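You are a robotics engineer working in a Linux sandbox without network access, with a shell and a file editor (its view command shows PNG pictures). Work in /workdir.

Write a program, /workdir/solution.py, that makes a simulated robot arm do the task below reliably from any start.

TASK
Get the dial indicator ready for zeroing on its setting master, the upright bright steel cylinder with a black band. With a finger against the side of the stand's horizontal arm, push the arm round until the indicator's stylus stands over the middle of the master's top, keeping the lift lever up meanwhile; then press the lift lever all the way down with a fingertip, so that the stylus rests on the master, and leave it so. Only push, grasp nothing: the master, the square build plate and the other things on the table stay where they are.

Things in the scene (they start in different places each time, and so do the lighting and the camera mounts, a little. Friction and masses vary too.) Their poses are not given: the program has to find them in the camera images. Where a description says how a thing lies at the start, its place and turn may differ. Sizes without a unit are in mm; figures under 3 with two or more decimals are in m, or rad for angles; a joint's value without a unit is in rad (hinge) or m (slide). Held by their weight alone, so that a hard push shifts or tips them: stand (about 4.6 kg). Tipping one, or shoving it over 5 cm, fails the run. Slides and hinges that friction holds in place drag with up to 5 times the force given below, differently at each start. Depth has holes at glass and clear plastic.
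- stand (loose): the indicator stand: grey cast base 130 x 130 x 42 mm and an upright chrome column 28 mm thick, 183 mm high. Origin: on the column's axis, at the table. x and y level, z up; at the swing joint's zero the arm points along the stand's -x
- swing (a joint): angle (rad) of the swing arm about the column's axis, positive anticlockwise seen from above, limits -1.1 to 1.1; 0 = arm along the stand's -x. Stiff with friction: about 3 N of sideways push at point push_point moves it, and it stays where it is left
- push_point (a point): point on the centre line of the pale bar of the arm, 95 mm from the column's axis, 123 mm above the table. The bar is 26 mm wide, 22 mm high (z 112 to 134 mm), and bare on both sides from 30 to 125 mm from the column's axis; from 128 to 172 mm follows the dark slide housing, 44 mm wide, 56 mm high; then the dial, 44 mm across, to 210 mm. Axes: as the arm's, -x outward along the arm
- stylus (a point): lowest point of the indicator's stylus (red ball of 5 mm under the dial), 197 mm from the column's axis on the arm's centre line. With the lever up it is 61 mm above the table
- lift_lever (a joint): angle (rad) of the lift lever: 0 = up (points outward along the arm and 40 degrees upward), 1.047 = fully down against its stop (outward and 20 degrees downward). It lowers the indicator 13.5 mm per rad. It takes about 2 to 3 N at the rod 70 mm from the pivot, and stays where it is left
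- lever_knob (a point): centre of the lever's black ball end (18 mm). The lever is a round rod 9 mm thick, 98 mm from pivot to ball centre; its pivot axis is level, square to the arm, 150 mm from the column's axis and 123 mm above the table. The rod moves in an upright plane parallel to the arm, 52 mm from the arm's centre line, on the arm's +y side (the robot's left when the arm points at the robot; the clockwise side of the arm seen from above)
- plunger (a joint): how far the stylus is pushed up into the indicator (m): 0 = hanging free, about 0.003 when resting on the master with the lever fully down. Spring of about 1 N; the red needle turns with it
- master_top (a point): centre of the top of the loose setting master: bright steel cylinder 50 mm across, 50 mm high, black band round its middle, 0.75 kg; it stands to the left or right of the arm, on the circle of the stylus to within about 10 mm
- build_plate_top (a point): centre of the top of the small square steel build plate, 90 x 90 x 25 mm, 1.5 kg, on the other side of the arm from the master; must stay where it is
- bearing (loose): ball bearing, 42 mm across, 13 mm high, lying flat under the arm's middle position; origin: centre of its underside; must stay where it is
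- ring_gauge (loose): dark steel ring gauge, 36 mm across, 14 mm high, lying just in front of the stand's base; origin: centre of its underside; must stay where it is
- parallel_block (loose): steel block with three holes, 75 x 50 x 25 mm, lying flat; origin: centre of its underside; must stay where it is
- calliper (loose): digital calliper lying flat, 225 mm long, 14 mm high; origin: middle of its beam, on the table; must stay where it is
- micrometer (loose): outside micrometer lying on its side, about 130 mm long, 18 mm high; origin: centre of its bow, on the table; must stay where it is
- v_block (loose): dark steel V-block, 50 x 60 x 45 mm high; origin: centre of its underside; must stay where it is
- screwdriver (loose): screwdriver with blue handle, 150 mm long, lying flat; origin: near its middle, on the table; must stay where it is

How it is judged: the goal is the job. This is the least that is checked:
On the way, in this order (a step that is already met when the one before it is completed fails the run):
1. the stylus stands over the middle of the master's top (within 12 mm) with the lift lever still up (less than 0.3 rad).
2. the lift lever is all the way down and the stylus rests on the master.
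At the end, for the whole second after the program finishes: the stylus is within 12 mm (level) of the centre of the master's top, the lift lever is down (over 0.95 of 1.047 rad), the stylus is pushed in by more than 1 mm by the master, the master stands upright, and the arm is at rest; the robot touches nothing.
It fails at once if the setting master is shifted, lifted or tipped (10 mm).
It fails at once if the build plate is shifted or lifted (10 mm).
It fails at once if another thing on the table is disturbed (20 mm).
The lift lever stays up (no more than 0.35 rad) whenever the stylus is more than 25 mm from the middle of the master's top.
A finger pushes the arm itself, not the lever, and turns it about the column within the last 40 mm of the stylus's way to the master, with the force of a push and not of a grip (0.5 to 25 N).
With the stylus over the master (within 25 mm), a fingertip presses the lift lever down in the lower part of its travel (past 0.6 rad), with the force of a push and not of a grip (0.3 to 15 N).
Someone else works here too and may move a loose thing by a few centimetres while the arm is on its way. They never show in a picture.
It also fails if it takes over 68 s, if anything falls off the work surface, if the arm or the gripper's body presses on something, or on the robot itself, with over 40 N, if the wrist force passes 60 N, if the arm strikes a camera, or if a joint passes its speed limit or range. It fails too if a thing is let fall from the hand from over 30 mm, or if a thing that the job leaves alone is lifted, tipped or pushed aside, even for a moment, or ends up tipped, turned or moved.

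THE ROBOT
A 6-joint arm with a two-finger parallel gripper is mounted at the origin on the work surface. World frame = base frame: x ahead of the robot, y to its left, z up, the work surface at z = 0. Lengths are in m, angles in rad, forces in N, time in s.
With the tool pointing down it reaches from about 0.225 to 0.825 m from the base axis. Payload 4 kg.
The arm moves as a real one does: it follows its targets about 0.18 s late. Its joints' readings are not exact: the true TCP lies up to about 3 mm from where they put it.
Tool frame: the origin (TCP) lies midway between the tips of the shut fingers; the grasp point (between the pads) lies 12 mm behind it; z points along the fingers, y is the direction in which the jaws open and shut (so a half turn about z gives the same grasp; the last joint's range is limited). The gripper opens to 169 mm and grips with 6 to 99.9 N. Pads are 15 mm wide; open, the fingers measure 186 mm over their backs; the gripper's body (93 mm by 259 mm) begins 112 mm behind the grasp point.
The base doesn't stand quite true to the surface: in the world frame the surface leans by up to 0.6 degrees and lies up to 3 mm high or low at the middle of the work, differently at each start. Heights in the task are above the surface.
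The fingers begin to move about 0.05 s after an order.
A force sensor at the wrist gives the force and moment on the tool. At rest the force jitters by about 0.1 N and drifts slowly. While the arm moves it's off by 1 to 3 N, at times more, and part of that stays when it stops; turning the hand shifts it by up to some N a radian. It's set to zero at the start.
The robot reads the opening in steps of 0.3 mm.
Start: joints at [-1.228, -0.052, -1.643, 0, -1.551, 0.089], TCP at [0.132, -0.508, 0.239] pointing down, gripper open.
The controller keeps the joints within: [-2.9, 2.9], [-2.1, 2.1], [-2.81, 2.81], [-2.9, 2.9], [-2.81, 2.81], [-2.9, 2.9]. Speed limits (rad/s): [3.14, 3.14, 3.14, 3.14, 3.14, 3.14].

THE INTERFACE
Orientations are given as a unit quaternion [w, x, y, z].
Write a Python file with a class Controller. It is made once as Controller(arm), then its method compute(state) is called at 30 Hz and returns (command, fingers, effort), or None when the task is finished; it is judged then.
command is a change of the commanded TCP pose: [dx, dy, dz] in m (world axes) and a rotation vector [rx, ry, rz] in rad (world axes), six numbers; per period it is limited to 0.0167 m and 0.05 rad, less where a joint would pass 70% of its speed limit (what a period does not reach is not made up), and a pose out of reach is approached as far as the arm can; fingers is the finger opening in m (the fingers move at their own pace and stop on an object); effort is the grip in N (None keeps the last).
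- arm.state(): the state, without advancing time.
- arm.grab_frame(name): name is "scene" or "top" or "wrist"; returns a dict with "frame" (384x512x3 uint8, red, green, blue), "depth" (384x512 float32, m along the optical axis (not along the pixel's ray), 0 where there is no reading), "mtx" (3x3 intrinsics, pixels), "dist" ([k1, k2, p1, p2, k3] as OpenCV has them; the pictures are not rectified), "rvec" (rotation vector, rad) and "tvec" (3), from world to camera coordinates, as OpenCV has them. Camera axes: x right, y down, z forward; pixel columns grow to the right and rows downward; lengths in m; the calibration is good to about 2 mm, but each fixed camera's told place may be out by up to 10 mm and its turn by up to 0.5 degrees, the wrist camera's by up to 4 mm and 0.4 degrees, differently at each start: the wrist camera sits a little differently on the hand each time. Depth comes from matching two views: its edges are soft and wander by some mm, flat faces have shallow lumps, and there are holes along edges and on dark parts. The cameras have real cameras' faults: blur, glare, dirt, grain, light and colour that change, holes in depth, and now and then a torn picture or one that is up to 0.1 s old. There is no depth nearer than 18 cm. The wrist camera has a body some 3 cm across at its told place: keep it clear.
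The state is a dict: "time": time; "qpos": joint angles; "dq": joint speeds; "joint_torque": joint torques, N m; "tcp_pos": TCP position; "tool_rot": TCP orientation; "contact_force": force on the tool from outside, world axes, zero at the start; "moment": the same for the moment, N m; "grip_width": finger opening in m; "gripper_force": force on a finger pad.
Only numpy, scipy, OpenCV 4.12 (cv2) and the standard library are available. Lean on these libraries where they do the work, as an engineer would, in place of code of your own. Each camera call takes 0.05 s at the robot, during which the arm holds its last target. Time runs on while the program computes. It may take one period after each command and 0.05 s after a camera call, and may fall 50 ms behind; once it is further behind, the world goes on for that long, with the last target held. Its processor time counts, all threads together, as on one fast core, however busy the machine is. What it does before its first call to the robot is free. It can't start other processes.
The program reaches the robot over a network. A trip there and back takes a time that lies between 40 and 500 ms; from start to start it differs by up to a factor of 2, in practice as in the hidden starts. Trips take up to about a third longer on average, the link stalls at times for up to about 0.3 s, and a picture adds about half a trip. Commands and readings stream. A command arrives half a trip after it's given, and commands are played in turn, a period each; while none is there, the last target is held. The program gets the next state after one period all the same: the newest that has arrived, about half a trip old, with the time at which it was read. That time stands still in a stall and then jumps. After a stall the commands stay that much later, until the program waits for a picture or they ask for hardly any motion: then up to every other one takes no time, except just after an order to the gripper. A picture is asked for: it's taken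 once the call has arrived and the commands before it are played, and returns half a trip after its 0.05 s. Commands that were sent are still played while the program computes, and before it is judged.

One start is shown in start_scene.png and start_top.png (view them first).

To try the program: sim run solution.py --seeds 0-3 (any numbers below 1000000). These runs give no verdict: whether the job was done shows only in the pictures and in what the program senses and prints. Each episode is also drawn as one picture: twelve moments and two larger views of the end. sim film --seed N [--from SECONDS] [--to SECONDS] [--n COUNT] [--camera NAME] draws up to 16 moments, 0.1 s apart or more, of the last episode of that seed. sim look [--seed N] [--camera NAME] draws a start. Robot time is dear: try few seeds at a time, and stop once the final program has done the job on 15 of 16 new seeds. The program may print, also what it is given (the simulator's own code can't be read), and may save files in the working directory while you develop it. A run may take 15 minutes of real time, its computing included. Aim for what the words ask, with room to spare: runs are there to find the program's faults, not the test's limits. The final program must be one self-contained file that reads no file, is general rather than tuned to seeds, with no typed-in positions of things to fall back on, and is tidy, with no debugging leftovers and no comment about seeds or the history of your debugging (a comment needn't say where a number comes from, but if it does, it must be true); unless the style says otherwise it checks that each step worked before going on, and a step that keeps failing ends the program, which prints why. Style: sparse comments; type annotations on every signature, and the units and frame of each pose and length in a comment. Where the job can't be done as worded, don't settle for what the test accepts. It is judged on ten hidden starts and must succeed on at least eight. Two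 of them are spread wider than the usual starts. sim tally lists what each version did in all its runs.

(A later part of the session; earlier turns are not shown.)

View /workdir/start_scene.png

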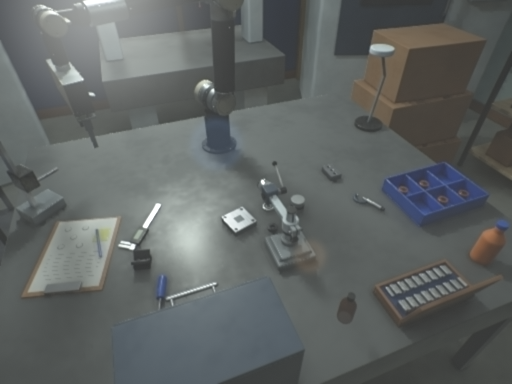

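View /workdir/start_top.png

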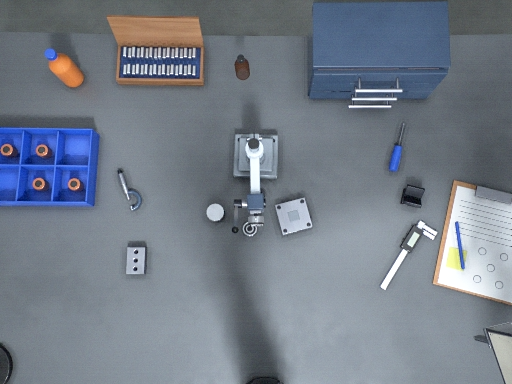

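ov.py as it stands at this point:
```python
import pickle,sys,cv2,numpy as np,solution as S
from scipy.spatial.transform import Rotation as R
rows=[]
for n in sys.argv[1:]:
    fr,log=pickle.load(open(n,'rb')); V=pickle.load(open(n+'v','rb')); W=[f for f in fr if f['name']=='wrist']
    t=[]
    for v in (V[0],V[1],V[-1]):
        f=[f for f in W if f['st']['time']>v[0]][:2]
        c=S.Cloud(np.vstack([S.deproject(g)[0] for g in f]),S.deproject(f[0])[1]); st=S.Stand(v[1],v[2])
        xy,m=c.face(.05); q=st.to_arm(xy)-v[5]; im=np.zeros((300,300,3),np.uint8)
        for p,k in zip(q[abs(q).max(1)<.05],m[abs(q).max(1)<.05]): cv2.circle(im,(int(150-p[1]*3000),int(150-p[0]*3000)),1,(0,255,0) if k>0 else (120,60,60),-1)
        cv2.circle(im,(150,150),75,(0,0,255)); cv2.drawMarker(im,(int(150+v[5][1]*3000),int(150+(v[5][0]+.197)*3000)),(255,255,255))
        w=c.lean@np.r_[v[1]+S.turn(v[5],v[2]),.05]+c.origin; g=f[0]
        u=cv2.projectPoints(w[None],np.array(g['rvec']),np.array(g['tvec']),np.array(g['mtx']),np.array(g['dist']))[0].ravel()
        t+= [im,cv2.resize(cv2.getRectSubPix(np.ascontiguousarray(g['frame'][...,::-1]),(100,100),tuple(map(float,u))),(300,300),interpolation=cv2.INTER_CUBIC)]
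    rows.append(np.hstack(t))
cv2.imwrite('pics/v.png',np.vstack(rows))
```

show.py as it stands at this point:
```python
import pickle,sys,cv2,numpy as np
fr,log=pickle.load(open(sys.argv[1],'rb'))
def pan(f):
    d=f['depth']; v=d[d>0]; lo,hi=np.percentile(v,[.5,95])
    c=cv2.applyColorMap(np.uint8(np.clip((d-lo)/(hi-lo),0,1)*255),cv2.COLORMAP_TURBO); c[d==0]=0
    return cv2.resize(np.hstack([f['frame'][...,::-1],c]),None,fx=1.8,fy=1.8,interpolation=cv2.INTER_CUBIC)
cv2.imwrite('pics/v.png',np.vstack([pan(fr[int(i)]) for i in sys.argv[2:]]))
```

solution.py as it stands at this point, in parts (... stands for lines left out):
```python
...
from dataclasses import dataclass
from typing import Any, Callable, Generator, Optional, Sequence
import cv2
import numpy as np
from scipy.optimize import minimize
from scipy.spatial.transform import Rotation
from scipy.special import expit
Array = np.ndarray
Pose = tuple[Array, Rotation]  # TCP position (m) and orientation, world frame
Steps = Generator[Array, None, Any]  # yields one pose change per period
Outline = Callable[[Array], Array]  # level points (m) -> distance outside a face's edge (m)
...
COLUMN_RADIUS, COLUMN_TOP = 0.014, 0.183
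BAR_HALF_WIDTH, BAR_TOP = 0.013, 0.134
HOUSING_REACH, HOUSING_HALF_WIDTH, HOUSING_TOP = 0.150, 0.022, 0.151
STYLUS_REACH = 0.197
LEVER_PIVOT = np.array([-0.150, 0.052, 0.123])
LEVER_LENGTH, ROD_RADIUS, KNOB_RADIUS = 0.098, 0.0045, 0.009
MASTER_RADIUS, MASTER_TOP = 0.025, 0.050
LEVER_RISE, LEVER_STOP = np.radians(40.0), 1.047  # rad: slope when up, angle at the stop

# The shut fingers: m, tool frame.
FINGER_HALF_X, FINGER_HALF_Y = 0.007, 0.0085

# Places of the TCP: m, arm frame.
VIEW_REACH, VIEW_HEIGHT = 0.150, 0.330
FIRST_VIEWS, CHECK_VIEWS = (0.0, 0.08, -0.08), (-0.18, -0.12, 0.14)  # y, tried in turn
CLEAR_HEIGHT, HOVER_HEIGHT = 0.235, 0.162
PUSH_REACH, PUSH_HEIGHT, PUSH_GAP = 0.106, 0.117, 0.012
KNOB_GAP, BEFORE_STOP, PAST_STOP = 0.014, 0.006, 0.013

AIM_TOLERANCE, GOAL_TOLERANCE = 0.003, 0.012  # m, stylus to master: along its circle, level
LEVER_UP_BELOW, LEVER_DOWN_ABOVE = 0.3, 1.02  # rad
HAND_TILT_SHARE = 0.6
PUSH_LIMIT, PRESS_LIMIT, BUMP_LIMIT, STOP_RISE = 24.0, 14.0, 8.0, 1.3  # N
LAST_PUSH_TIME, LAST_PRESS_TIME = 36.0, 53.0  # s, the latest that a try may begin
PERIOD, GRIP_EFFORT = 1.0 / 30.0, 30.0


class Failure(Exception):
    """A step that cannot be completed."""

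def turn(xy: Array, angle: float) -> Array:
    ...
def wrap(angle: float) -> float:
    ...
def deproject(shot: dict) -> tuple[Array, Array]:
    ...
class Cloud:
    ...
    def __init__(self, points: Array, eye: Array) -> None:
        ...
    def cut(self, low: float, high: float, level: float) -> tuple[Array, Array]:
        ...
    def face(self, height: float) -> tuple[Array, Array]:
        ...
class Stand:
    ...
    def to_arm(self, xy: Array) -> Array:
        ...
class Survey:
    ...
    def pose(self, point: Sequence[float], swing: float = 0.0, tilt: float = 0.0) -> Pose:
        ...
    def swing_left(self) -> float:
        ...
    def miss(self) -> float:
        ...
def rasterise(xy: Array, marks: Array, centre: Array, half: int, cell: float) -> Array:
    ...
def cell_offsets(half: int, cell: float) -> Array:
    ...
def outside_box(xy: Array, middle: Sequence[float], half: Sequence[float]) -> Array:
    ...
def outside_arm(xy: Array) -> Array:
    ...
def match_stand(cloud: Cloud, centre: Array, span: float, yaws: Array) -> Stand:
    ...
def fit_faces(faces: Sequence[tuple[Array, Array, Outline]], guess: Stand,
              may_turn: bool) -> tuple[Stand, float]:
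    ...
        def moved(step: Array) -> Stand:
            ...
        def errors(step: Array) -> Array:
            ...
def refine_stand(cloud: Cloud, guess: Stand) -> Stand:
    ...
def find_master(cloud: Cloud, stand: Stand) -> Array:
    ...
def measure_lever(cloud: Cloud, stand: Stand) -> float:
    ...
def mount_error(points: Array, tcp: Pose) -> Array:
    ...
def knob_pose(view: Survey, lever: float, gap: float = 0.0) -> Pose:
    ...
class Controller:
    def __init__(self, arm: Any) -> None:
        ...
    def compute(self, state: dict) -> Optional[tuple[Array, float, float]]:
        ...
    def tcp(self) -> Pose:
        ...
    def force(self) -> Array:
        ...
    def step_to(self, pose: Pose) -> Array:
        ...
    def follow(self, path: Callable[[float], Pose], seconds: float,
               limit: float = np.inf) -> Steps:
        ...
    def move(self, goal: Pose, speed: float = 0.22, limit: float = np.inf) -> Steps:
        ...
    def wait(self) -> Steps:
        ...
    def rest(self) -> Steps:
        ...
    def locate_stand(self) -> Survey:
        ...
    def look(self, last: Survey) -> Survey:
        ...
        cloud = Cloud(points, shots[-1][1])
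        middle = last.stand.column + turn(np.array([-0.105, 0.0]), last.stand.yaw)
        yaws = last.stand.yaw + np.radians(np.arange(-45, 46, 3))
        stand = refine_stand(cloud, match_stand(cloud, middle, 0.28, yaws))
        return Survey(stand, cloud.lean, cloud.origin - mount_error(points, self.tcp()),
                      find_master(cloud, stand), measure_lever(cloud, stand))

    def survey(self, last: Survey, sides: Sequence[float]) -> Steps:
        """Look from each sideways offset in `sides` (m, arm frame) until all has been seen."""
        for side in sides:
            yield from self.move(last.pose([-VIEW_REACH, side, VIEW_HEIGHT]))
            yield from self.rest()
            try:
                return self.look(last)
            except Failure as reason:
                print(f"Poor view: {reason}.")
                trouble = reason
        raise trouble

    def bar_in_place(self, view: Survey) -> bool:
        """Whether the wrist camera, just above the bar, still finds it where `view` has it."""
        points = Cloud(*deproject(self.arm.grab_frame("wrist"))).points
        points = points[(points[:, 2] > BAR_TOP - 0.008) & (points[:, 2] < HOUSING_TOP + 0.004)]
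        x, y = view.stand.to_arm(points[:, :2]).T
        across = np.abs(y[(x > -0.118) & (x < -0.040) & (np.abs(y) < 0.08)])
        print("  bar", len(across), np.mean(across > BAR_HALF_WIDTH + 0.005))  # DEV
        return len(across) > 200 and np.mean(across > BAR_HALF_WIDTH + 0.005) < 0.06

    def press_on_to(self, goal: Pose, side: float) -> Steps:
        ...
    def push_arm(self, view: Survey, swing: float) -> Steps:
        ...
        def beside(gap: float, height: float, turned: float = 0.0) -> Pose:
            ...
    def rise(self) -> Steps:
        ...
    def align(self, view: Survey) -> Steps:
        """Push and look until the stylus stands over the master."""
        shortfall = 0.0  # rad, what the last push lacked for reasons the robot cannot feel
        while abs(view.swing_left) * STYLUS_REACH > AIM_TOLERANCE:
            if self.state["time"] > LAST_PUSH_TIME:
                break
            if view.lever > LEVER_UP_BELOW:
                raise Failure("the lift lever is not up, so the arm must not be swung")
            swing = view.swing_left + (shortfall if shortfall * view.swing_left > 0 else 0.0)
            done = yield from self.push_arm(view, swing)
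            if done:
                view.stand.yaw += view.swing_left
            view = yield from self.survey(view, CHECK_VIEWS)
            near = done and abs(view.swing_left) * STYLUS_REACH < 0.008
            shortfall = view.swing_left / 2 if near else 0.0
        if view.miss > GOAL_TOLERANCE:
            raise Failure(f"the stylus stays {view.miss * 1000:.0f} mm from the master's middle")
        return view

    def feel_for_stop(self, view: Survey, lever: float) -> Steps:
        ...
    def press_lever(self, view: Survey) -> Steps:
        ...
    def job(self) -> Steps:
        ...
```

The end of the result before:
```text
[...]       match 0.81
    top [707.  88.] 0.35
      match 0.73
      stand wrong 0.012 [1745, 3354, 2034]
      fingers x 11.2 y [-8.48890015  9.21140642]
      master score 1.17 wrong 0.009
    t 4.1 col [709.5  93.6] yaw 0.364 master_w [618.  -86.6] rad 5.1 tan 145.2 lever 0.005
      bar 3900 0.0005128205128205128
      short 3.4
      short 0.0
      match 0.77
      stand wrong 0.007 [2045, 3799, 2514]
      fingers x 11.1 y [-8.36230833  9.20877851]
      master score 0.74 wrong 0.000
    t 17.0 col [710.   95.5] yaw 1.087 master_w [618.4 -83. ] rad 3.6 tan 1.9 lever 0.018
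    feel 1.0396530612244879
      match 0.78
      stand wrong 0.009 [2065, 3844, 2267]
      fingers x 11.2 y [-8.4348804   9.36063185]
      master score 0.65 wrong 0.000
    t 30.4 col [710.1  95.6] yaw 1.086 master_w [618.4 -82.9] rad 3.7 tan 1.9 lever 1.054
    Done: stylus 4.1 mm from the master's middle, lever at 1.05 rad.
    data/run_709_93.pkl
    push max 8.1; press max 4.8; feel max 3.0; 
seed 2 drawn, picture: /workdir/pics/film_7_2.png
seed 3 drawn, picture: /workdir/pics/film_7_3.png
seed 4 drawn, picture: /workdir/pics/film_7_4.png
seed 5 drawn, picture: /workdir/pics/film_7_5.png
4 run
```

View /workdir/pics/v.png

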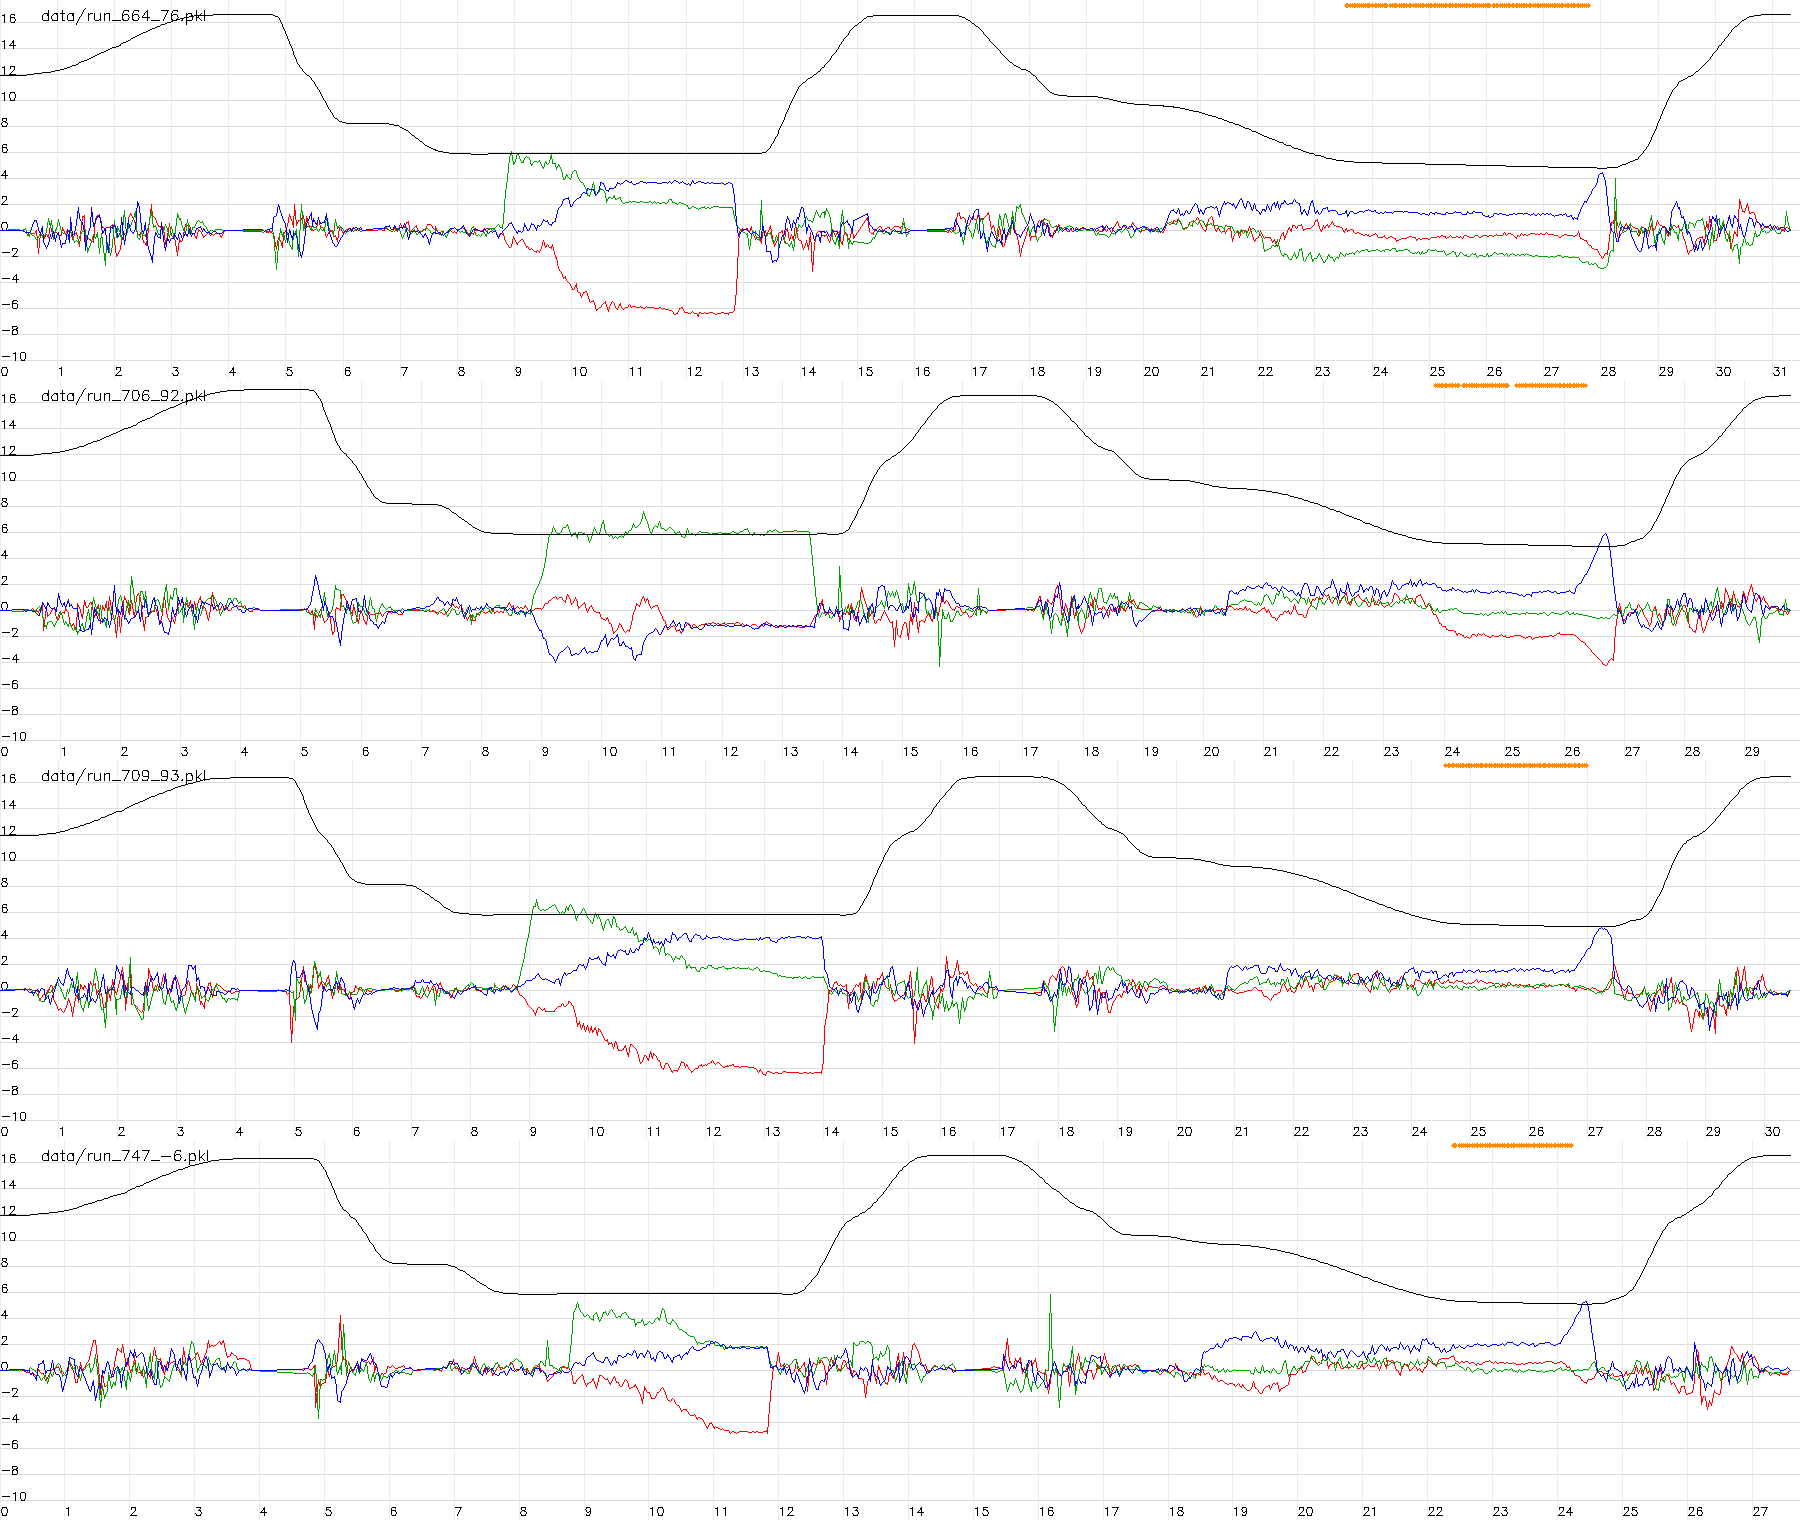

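```bash
cd /workdir; python3 - <<'E'
s=open('solution.py').read()
def rep(a,b):
    global s
    assert s.count(a)>=1,a
    s=s.replace(a,b)
rep("0.007, 0.0085","0.0075, 0.008")
rep("""VIEW_REACH, VIEW_HEIGHT = 0.150, 0.330
FIRST_VIEWS, CHECK_VIEWS = (0.0, 0.08, -0.08), (-0.18, -0.12, 0.14)  # y, tried in turn
""","")
rep("""0.014, 0.006, 0.013
""","""0.014, 0.008, 0.013

# Viewpoints, tried in turn: the TCP's x, y, z (m, arm frame) and the hand's outward tilt (rad).
ABOVE, LEVER_SIDE = (-0.15, 0.0, 0.33, 0.0), (-0.15, 0.10, 0.33, 0.0)
FAR_SIDE, FRONT = (-0.15, -0.18, 0.33, 0.0), (-0.245, -0.05, 0.295, -0.48)
FIRST_VIEWS, CHECK_VIEWS = (ABOVE, LEVER_SIDE, FAR_SIDE), (FAR_SIDE, FRONT, LEVER_SIDE)
WRIST_LENGTH, WRIST_RANGE = 0.30, (0.24, 0.79)  # m: behind the TCP, from the robot's base axis
""")
rep("AIM_TOLERANCE, GOAL_TOLERANCE = 0.003, 0.012  # m, stylus to master: along its circle, level",
"AIM_TOLERANCE = 0.0035  # m, stylus to the master's middle, along the stylus's circle\nMISS_LIMIT = 0.012 + 0.002  # m, the same in any level direction, plus the camera's uncertainty")
rep("GOAL_TOLERANCE","MISS_LIMIT")
rep("36.0, 53.0","36.0, 52.0")
a=s.index("    def survey(self"); b=s.index("    def bar_in_place")
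s=s[:a]+'''    def survey(self, last: Survey, viewpoints: Sequence[Sequence[float]]) -> Steps:
        """Look from each of the viewpoints within reach until one shows everything."""
        trouble = Failure("no view of the stand is within reach")
        for *point, tilt in viewpoints:
            place, orientation = last.pose(point, tilt=tilt)
            wrist = place - orientation.apply([0.0, 0.0, WRIST_LENGTH])
            if not WRIST_RANGE[0] < np.hypot(*wrist[:2]) < WRIST_RANGE[1]:
                continue
            yield from self.move((place, orientation))
            yield from self.rest()
            try:
                return self.look(last)
            except Failure as reason:
                print(f"Poor view: {reason}.")
                trouble = reason
        raise trouble

'''+s[b:]
rep("""        points = Cloud(*deproject(self.arm.grab_frame("wrist"))).points
""","""        try:
            points = Cloud(*deproject(self.arm.grab_frame("wrist"))).points
        except Failure:
            return False
""")
open('solution.py','w').write(s)
E
cat > mv.py <<'E'
import pickle,sys,cv2,numpy as np,solution as S
for n in sys.argv[1:]:
    fr,log=pickle.load(open(n,'rb')); V=pickle.load(open(n+'v','rb'))
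    c=S.Cloud(*S.deproject(fr[0])); st=S.match_stand(c,np.array([.5,0]),.55,np.radians(np.arange(-100,101,4)))
    p=c.points; q=p[(abs(p[:,2]-.05)<.008)&(abs(np.linalg.norm(p[:,:2]-st.column,axis=1)-.197)<.06)&(p[:,0]<st.column[0])]
    m=np.median(q[:,:2],0); v=V[0]; t=p[(p[:,0]>.8)&(p[:,0]<1.)&(p[:,1]<-.1)&(p[:,1]>-.4)]
    print(n,'master top-cam minus wrist',np.round((m-v[1]-S.turn(v[5],v[2]))*1e3),'column',np.round((st.column-v[1])*1e3),'box h',np.percentile(t[:,2],95).round(3), t[t[:,2]>.1,0].min().round(3))
E
python3 mv.py old/*.pkl data/run*.pkl | grep -v match
mv data/run* old; (cat solution.py devtail.py; echo "CHECK_VIEWS=(FRONT,FAR_SIDE)") > dev.py; sim run dev.py --seeds 5-7; python3 ov.py data/run*.pkl
```

View /workdir/pics/v.png

```text
old/run_663_65.pkl master top-cam minus wrist [ 5. -1.] column [ 9. -3.] box h 0.202 0.849
old/run_726_1.pkl master top-cam minus wrist [-6.  9.] column [-7. 13.] box h 0.203 0.838
data/run_664_76.pkl master top-cam minus wrist [-2. -9.] column [ 5. -8.] box h 0.203 0.845
data/run_706_92.pkl master top-cam minus wrist [10.  2.] column [10. -1.] box h 0.203 0.854
data/run_709_93.pkl master top-cam minus wrist [-8. -1.] column [-3. -6.] box h 0.203 0.843
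data/run_747_-6.pkl master top-cam minus wrist [-9. -0.] column [-9.  0.] box h 0.203 0.833
seed 5: ran (18.89 s, 0.47 s of it while the program computed)
  peaks (forces smoothed over 0.04 s; joint_speed as a share of its limit): {'wrist_N': 7.8, 'joint_speed': 0.29}
  printed:
      match 0.81
    top [707.  88.] 0.35
      match 0.73
      stand wrong 0.012 [1745, 3354, 2034]
      fingers x 11.2 y [-8.48890015  9.21140642]
      master score 1.17 wrong 0.009
    t 4.1 col [709.5  93.6] yaw 0.364 master_w [618.  -86.6] rad 5.1 tan 145.2 lever 0.005
      bar 3859 0.0005182689816014512
      short 3.4
      short 0.1
      match 0.74
      stand wrong 0.009 [1007, 2708, 2112]
      fingers x 10.8 y [-8.30470966  9.46768162]
      master score 0.08 wrong 1.000
    Poor view: the master is not in view.
    Stopped: the master is not in view.
    data/run_709_93.pkl
    push max 8.0; 
seed 6: ran (40.07 s, 1.14 s of it while the program computed)
  peaks (forces smoothed over 0.04 s; joint_speed as a share of its limit): {'wrist_N': 8.38, 'joint_speed': 0.43}
  printed:
      match 0.85
    top [677.  31.] 0.07
      match 0.74
      stand wrong 0.005 [1766, 3472, 2047]
      fingers x 7.5 y [-8.14861174  8.98593446]
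      master score 1.18 wrong 0.007
    t 4.0 col [678.4  40.3] yaw 0.107 master_w [514.5 155.4] rad 3.2 tan -141.8 lever 0.009
      bar 3661 0.002185195301830101
      short 5.1
      short 0.2
      match 0.75
      stand wrong 0.008 [1004, 2632, 2152]
      fingers x 7.4 y [-7.94646941  9.38992262]
      master score 0.08 wrong 1.000
    Poor view: the master is not in view.
      match 0.79
      stand wrong 0.005 [1946, 3655, 2668]
      fingers x 7.9 y [-8.01509676  9.05289536]
      master score 0.73 wrong 0.000
    t 18.9 col [678.3  39.2] yaw -0.617 master_w [515.3 154.4] rad 2.6 tan 0.5 lever 0.006
    feel 1.1127823129251646
      match 0.81
      stand wrong 0.008 [989, 2637, 2123]
      fingers x 7.7 y [-7.84134574  9.00867464]
      master score 0.08 wrong 1.000
    Poor view: the master is not in view.
      match 0.80
      stand wrong 0.006 [1971, 3670, 2635]
      fingers x 7.8 y [-7.9217921   9.07587778]
      master score 0.61 wrong 0.002
    t 38.0 col [678.4  39.1] yaw -0.618 master_w [515.2 153.8] rad 2.4 tan 1.0 lever 1.060
    Done: stylus 2.6 mm from the master's middle, lever at 1.06 rad.
    data/run_678_40.pkl
    push max 8.7; press max 6.0; feel max 3.1; 
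seed 7: ran (37.88 s, 1.11 s of it while the program computed)
  peaks (forces smoothed over 0.04 s; joint_speed as a share of its limit): {'wrist_N': 7.14, 'joint_speed': 0.49}
  printed:
      match 0.85
    top [708.   7.] 0.14
      match 0.75
      stand wrong 0.005 [1723, 3343, 2082]
      fingers x 7.4 y [-10.58886283   7.09820174]
      master score 1.19 wrong 0.006
    t 4.0 col [708.    8.2] yaw 0.111 master_w [ 541.6 -104. ] rad 3.6 tan 95.0 lever 0.045
      bar 3877 0.003095176683002321
      short 3.2
      short 0.1
      match 0.75
      stand wrong 0.009 [1058, 2739, 2241]
      fingers x 7.0 y [-9.88956144  7.57588832]
      master score 0.09 wrong 0.123
    Poor view: the master is not in view.
      match 0.78
      stand wrong 0.003 [2030, 3812, 2606]
      fingers x 7.2 y [-10.3307464    7.02957599]
      master score 0.69 wrong 0.002
    t 18.6 col [707.9   6.1] yaw 0.590 master_w [ 541.5 -105.3] rad 3.2 tan -0.1 lever 0.057
    feel 1.055911564625847
      match 0.81
      stand wrong 0.007 [1053, 2730, 2314]
      fingers x 7.1 y [-10.00539637   7.19744502]
      master score 0.10 wrong 0.248
    Poor view: the master is not in view.
      match 0.79
      stand wrong 0.003 [2037, 3832, 2446]
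      fingers x 7.2 y [-10.30418435   7.14568445]
      master score 0.57 wrong 0.004
    t 35.7 col [707.9   6.2] yaw 0.592 master_w [ 541.6 -105.5] rad 3.3 tan -0.1 lever 1.049
    Done: stylus 3.3 mm from the master's middle, lever at 1.05 rad.
    data/run_707_8.pkl
    push max 7.3; press max 7.7; feel max 3.9; 
seed 5 drawn, picture: /workdir/pics/film_10_5.png
seed 6 drawn, picture: /workdir/pics/film_10_6.png
seed 7 drawn, picture: /workdir/pics/film_10_7.png
3 run
Traceback (most recent call last):
  File "/workdir/ov.py", line 7, in <module>
    for v in (V[0],V[1],V[-1]):
                   ~^^^
IndexError: list index out of range
```

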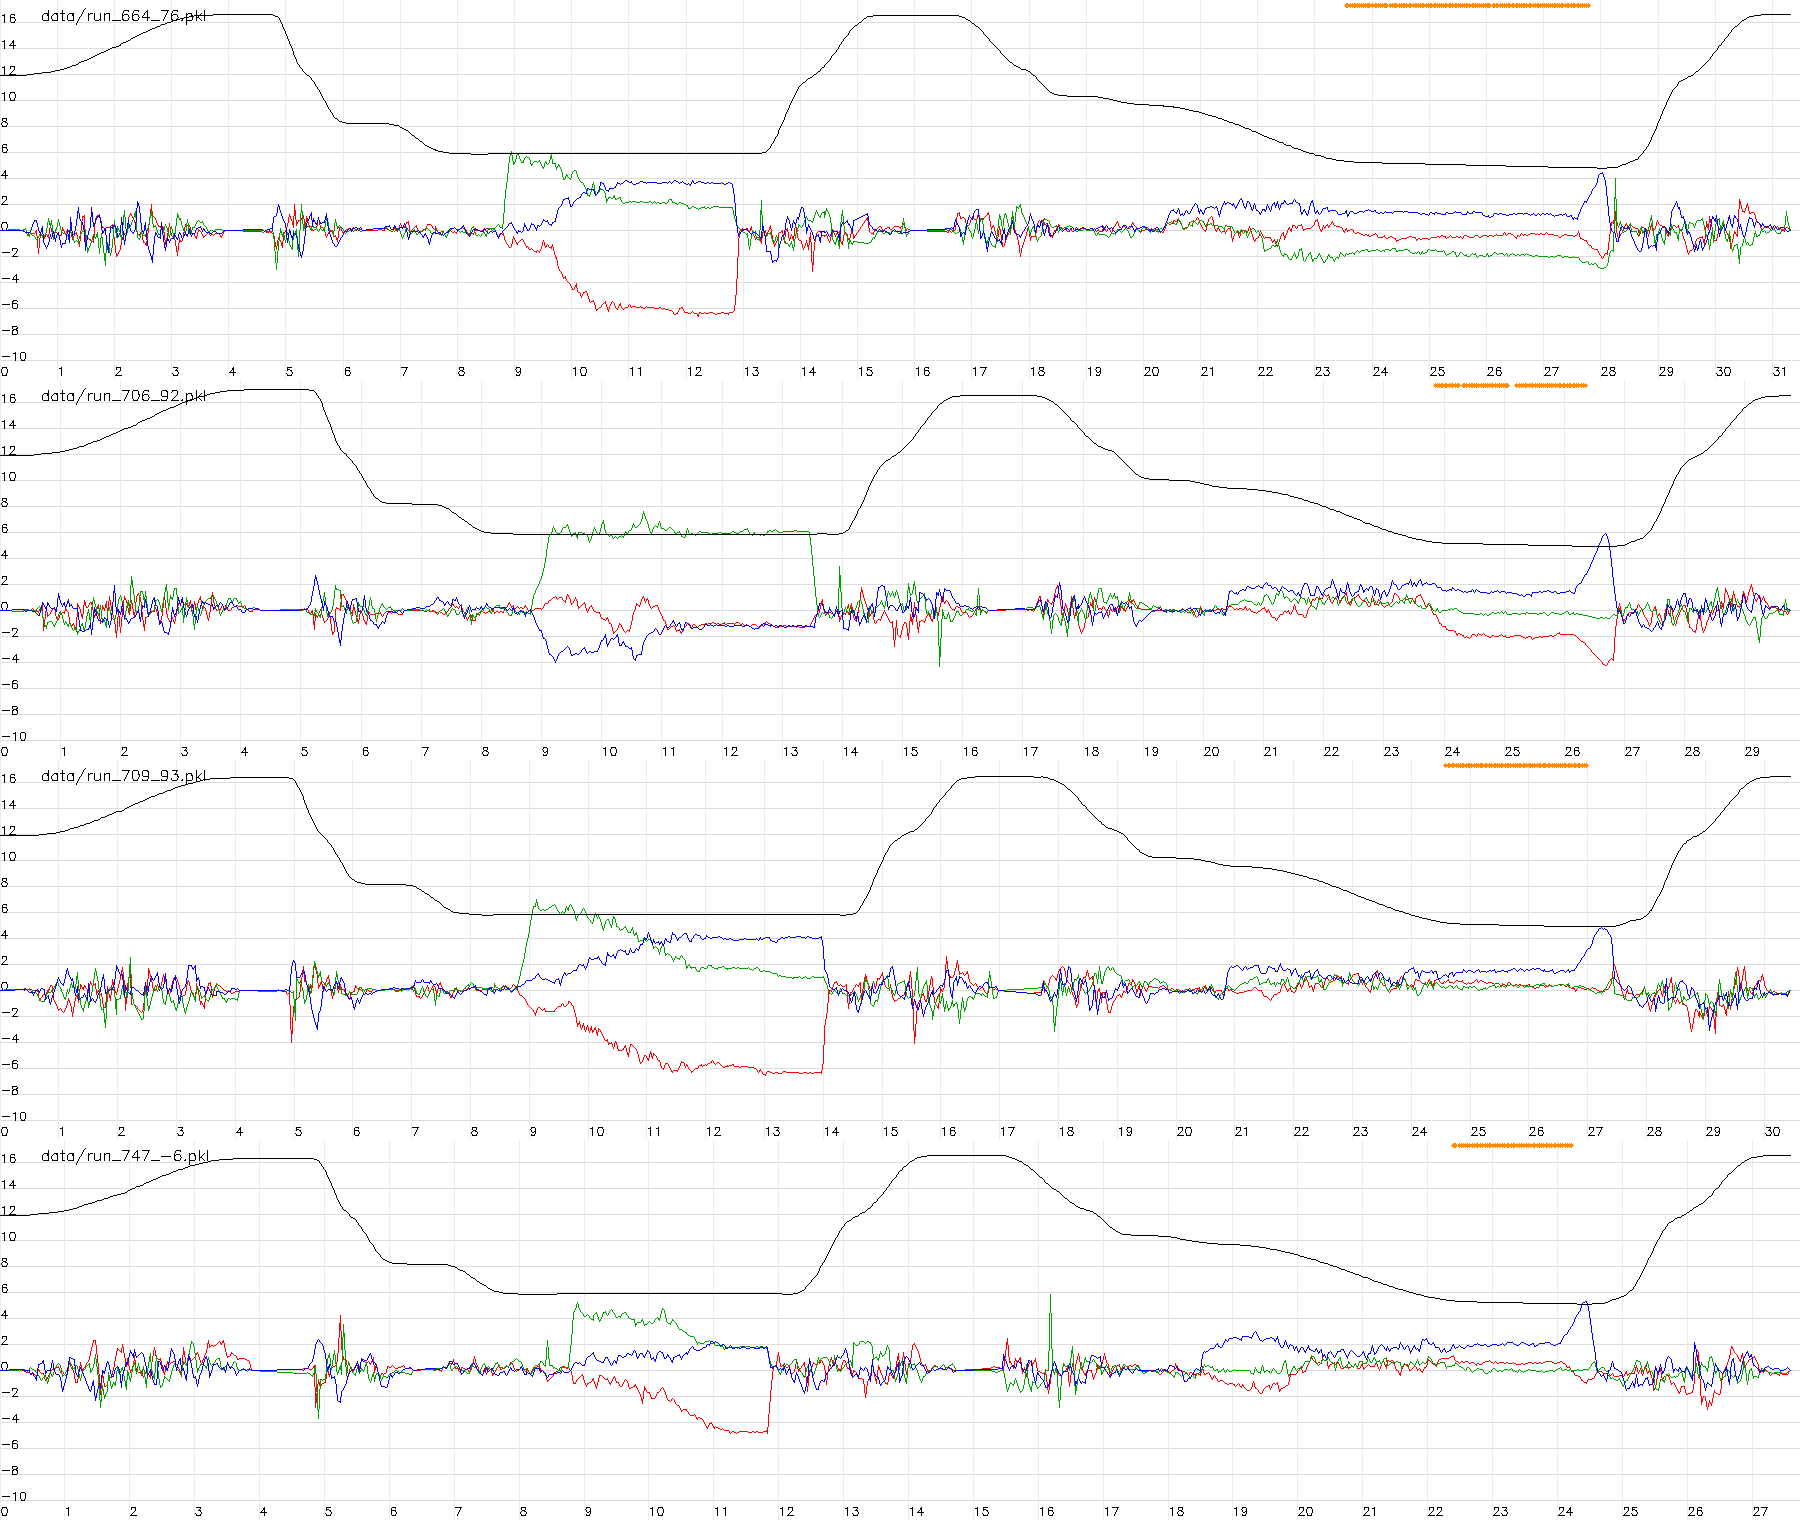

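```bash
cd /workdir; python3 show.py data/run_709_93.pkl 3 4
```

View /workdir/pics/v.png

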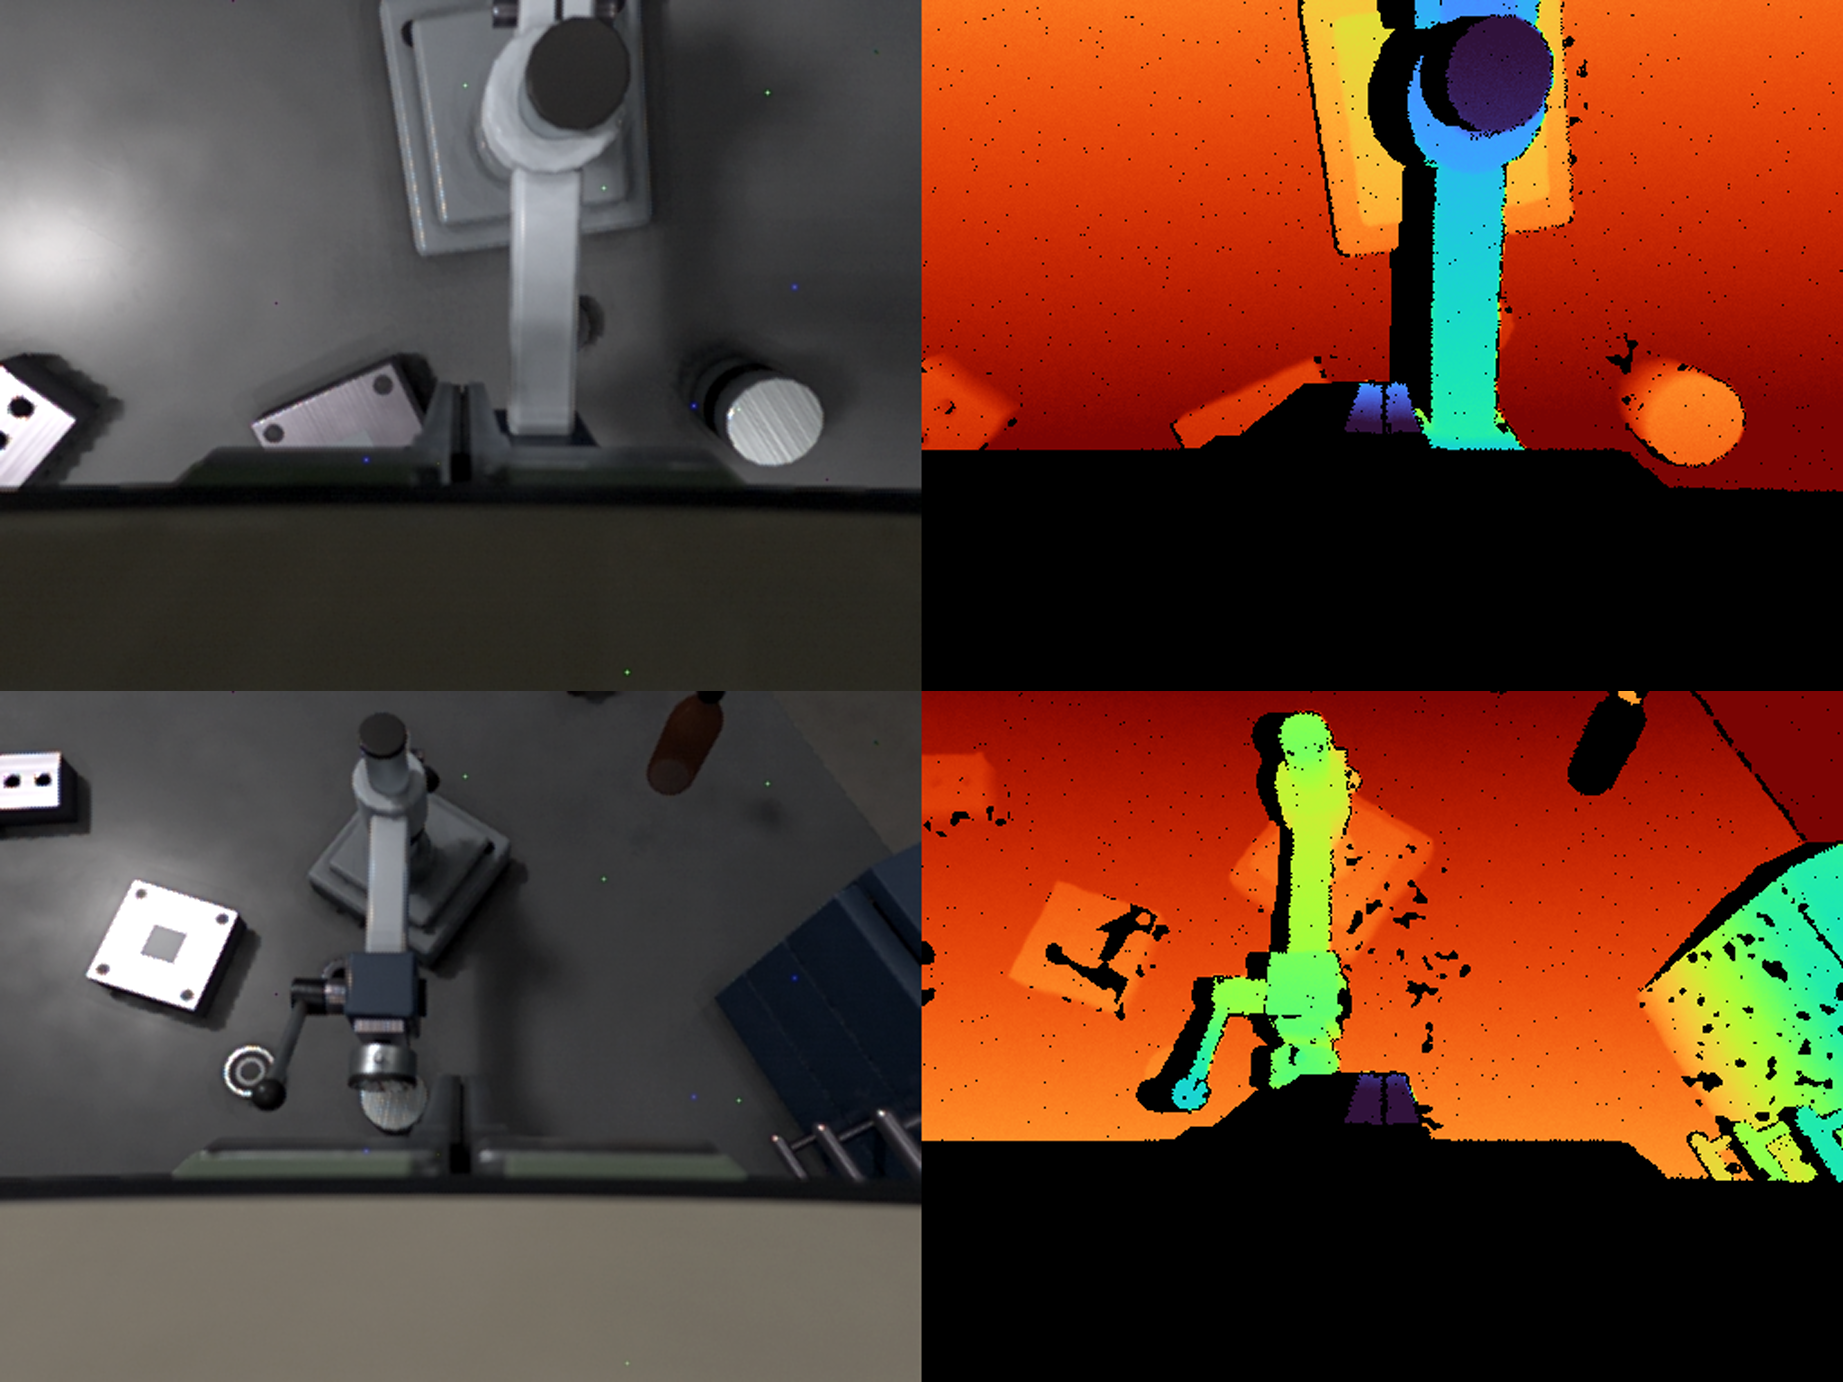

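```bash
cd /workdir; sed -i 's/(-0.245, -0.05, 0.295, -0.48)/(-0.28, -0.07, 0.335, -0.36)/; s/(0.24, 0.79)/(0.24, 0.80)/; s/0.014, 0.008, 0.013/0.014, 0.008, 0.015/' solution.py
mv data/run* old; (cat solution.py devtail.py; echo "CHECK_VIEWS=(FRONT,FAR_SIDE)") > dev.py; sim run dev.py --seeds 5,8 ; python3 ov.py data/run*.pkl
```

View /workdir/pics/v.png

```text
seed 5: ran (33.77 s, 0.64 s of it while the program computed)
  peaks (forces smoothed over 0.04 s; joint_speed as a share of its limit): {'wrist_N': 7.8, 'joint_speed': 0.31}
  printed:
      match 0.81
    top [707.  88.] 0.35
      match 0.73
      stand wrong 0.012 [1745, 3354, 2034]
      fingers x 11.2 y [-8.48890015  9.21140642]
      master score 1.17 wrong 0.009
    t 4.1 col [709.5  93.6] yaw 0.364 master_w [618.  -86.6] rad 5.1 tan 145.2 lever 0.005
      bar 3859 0.0005182689816014512
      short 3.4
      short 0.1
      match 0.79
      stand wrong 0.006 [27, 2487, 2158]
      fingers x 10.6 y [-8.10517878  9.42440998]
      master score 0.75 wrong 0.003
    t 17.1 col [707.8  94.3] yaw 1.103 master_w [616.9 -84.4] rad 3.5 tan -0.6 lever -0.005
    feel 1.0551632653061191
      match 0.84
      stand wrong 0.006 [29, 2514, 2021]
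      fingers x 10.5 y [-8.11680669  9.34559038]
      master score 0.67 wrong 0.000
    t 31.8 col [707.9  94. ] yaw 1.100 master_w [617.  -84.2] rad 3.0 tan -0.3 lever 1.064
    Done: stylus 3.1 mm from the master's middle, lever at 1.06 rad.
    data/run_709_93.pkl
    push max 8.0; press max 5.8; feel max 3.1; 
seed 8: ran (33.07 s, 0.72 s of it while the program computed)
  peaks (forces smoothed over 0.04 s; joint_speed as a share of its limit): {'wrist_N': 7.23, 'joint_speed': 0.33}
  printed:
      match 0.83
    top [721.  23.] 0.07
      match 0.75
      stand wrong 0.011 [1610, 3229, 1926]
      fingers x 7.2 y [-10.50144094   6.71886857]
      master score 1.17 wrong 0.006
    t 4.2 col [719.4  34.4] yaw 0.083 master_w [553.4 141.2] rad 0.4 tan -128.9 lever 0.098
      bar 3776 0.0015889830508474577
      short -0.2
      match 0.81
      stand wrong 0.002 [440, 2493, 1956]
      fingers x 7.1 y [-10.17492847   6.93987367]
      master score 0.65 wrong 0.007
    t 15.4 col [717.   34.9] yaw -0.574 master_w [551.9 141.8] rad -0.3 tan -0.0 lever 0.077
    feel 1.0873401360544173
      match 0.86
      stand wrong 0.012 [362, 2482, 2047]
      fingers x 7.1 y [-10.13784589   7.1706901 ]
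      master score 0.61 wrong 0.012
    t 31.0 col [716.7  34.6] yaw -0.578 master_w [551.9 141.9] rad -0.3 tan 0.1 lever 1.069
    Done: stylus 0.3 mm from the master's middle, lever at 1.07 rad.
    data/run_719_34.pkl
    push max 6.7; press max 7.9; feel max 4.1; 
seed 5 drawn, picture: /workdir/pics/film_12_5.png
seed 8 drawn, picture: /workdir/pics/film_12_8.png
2 run
```

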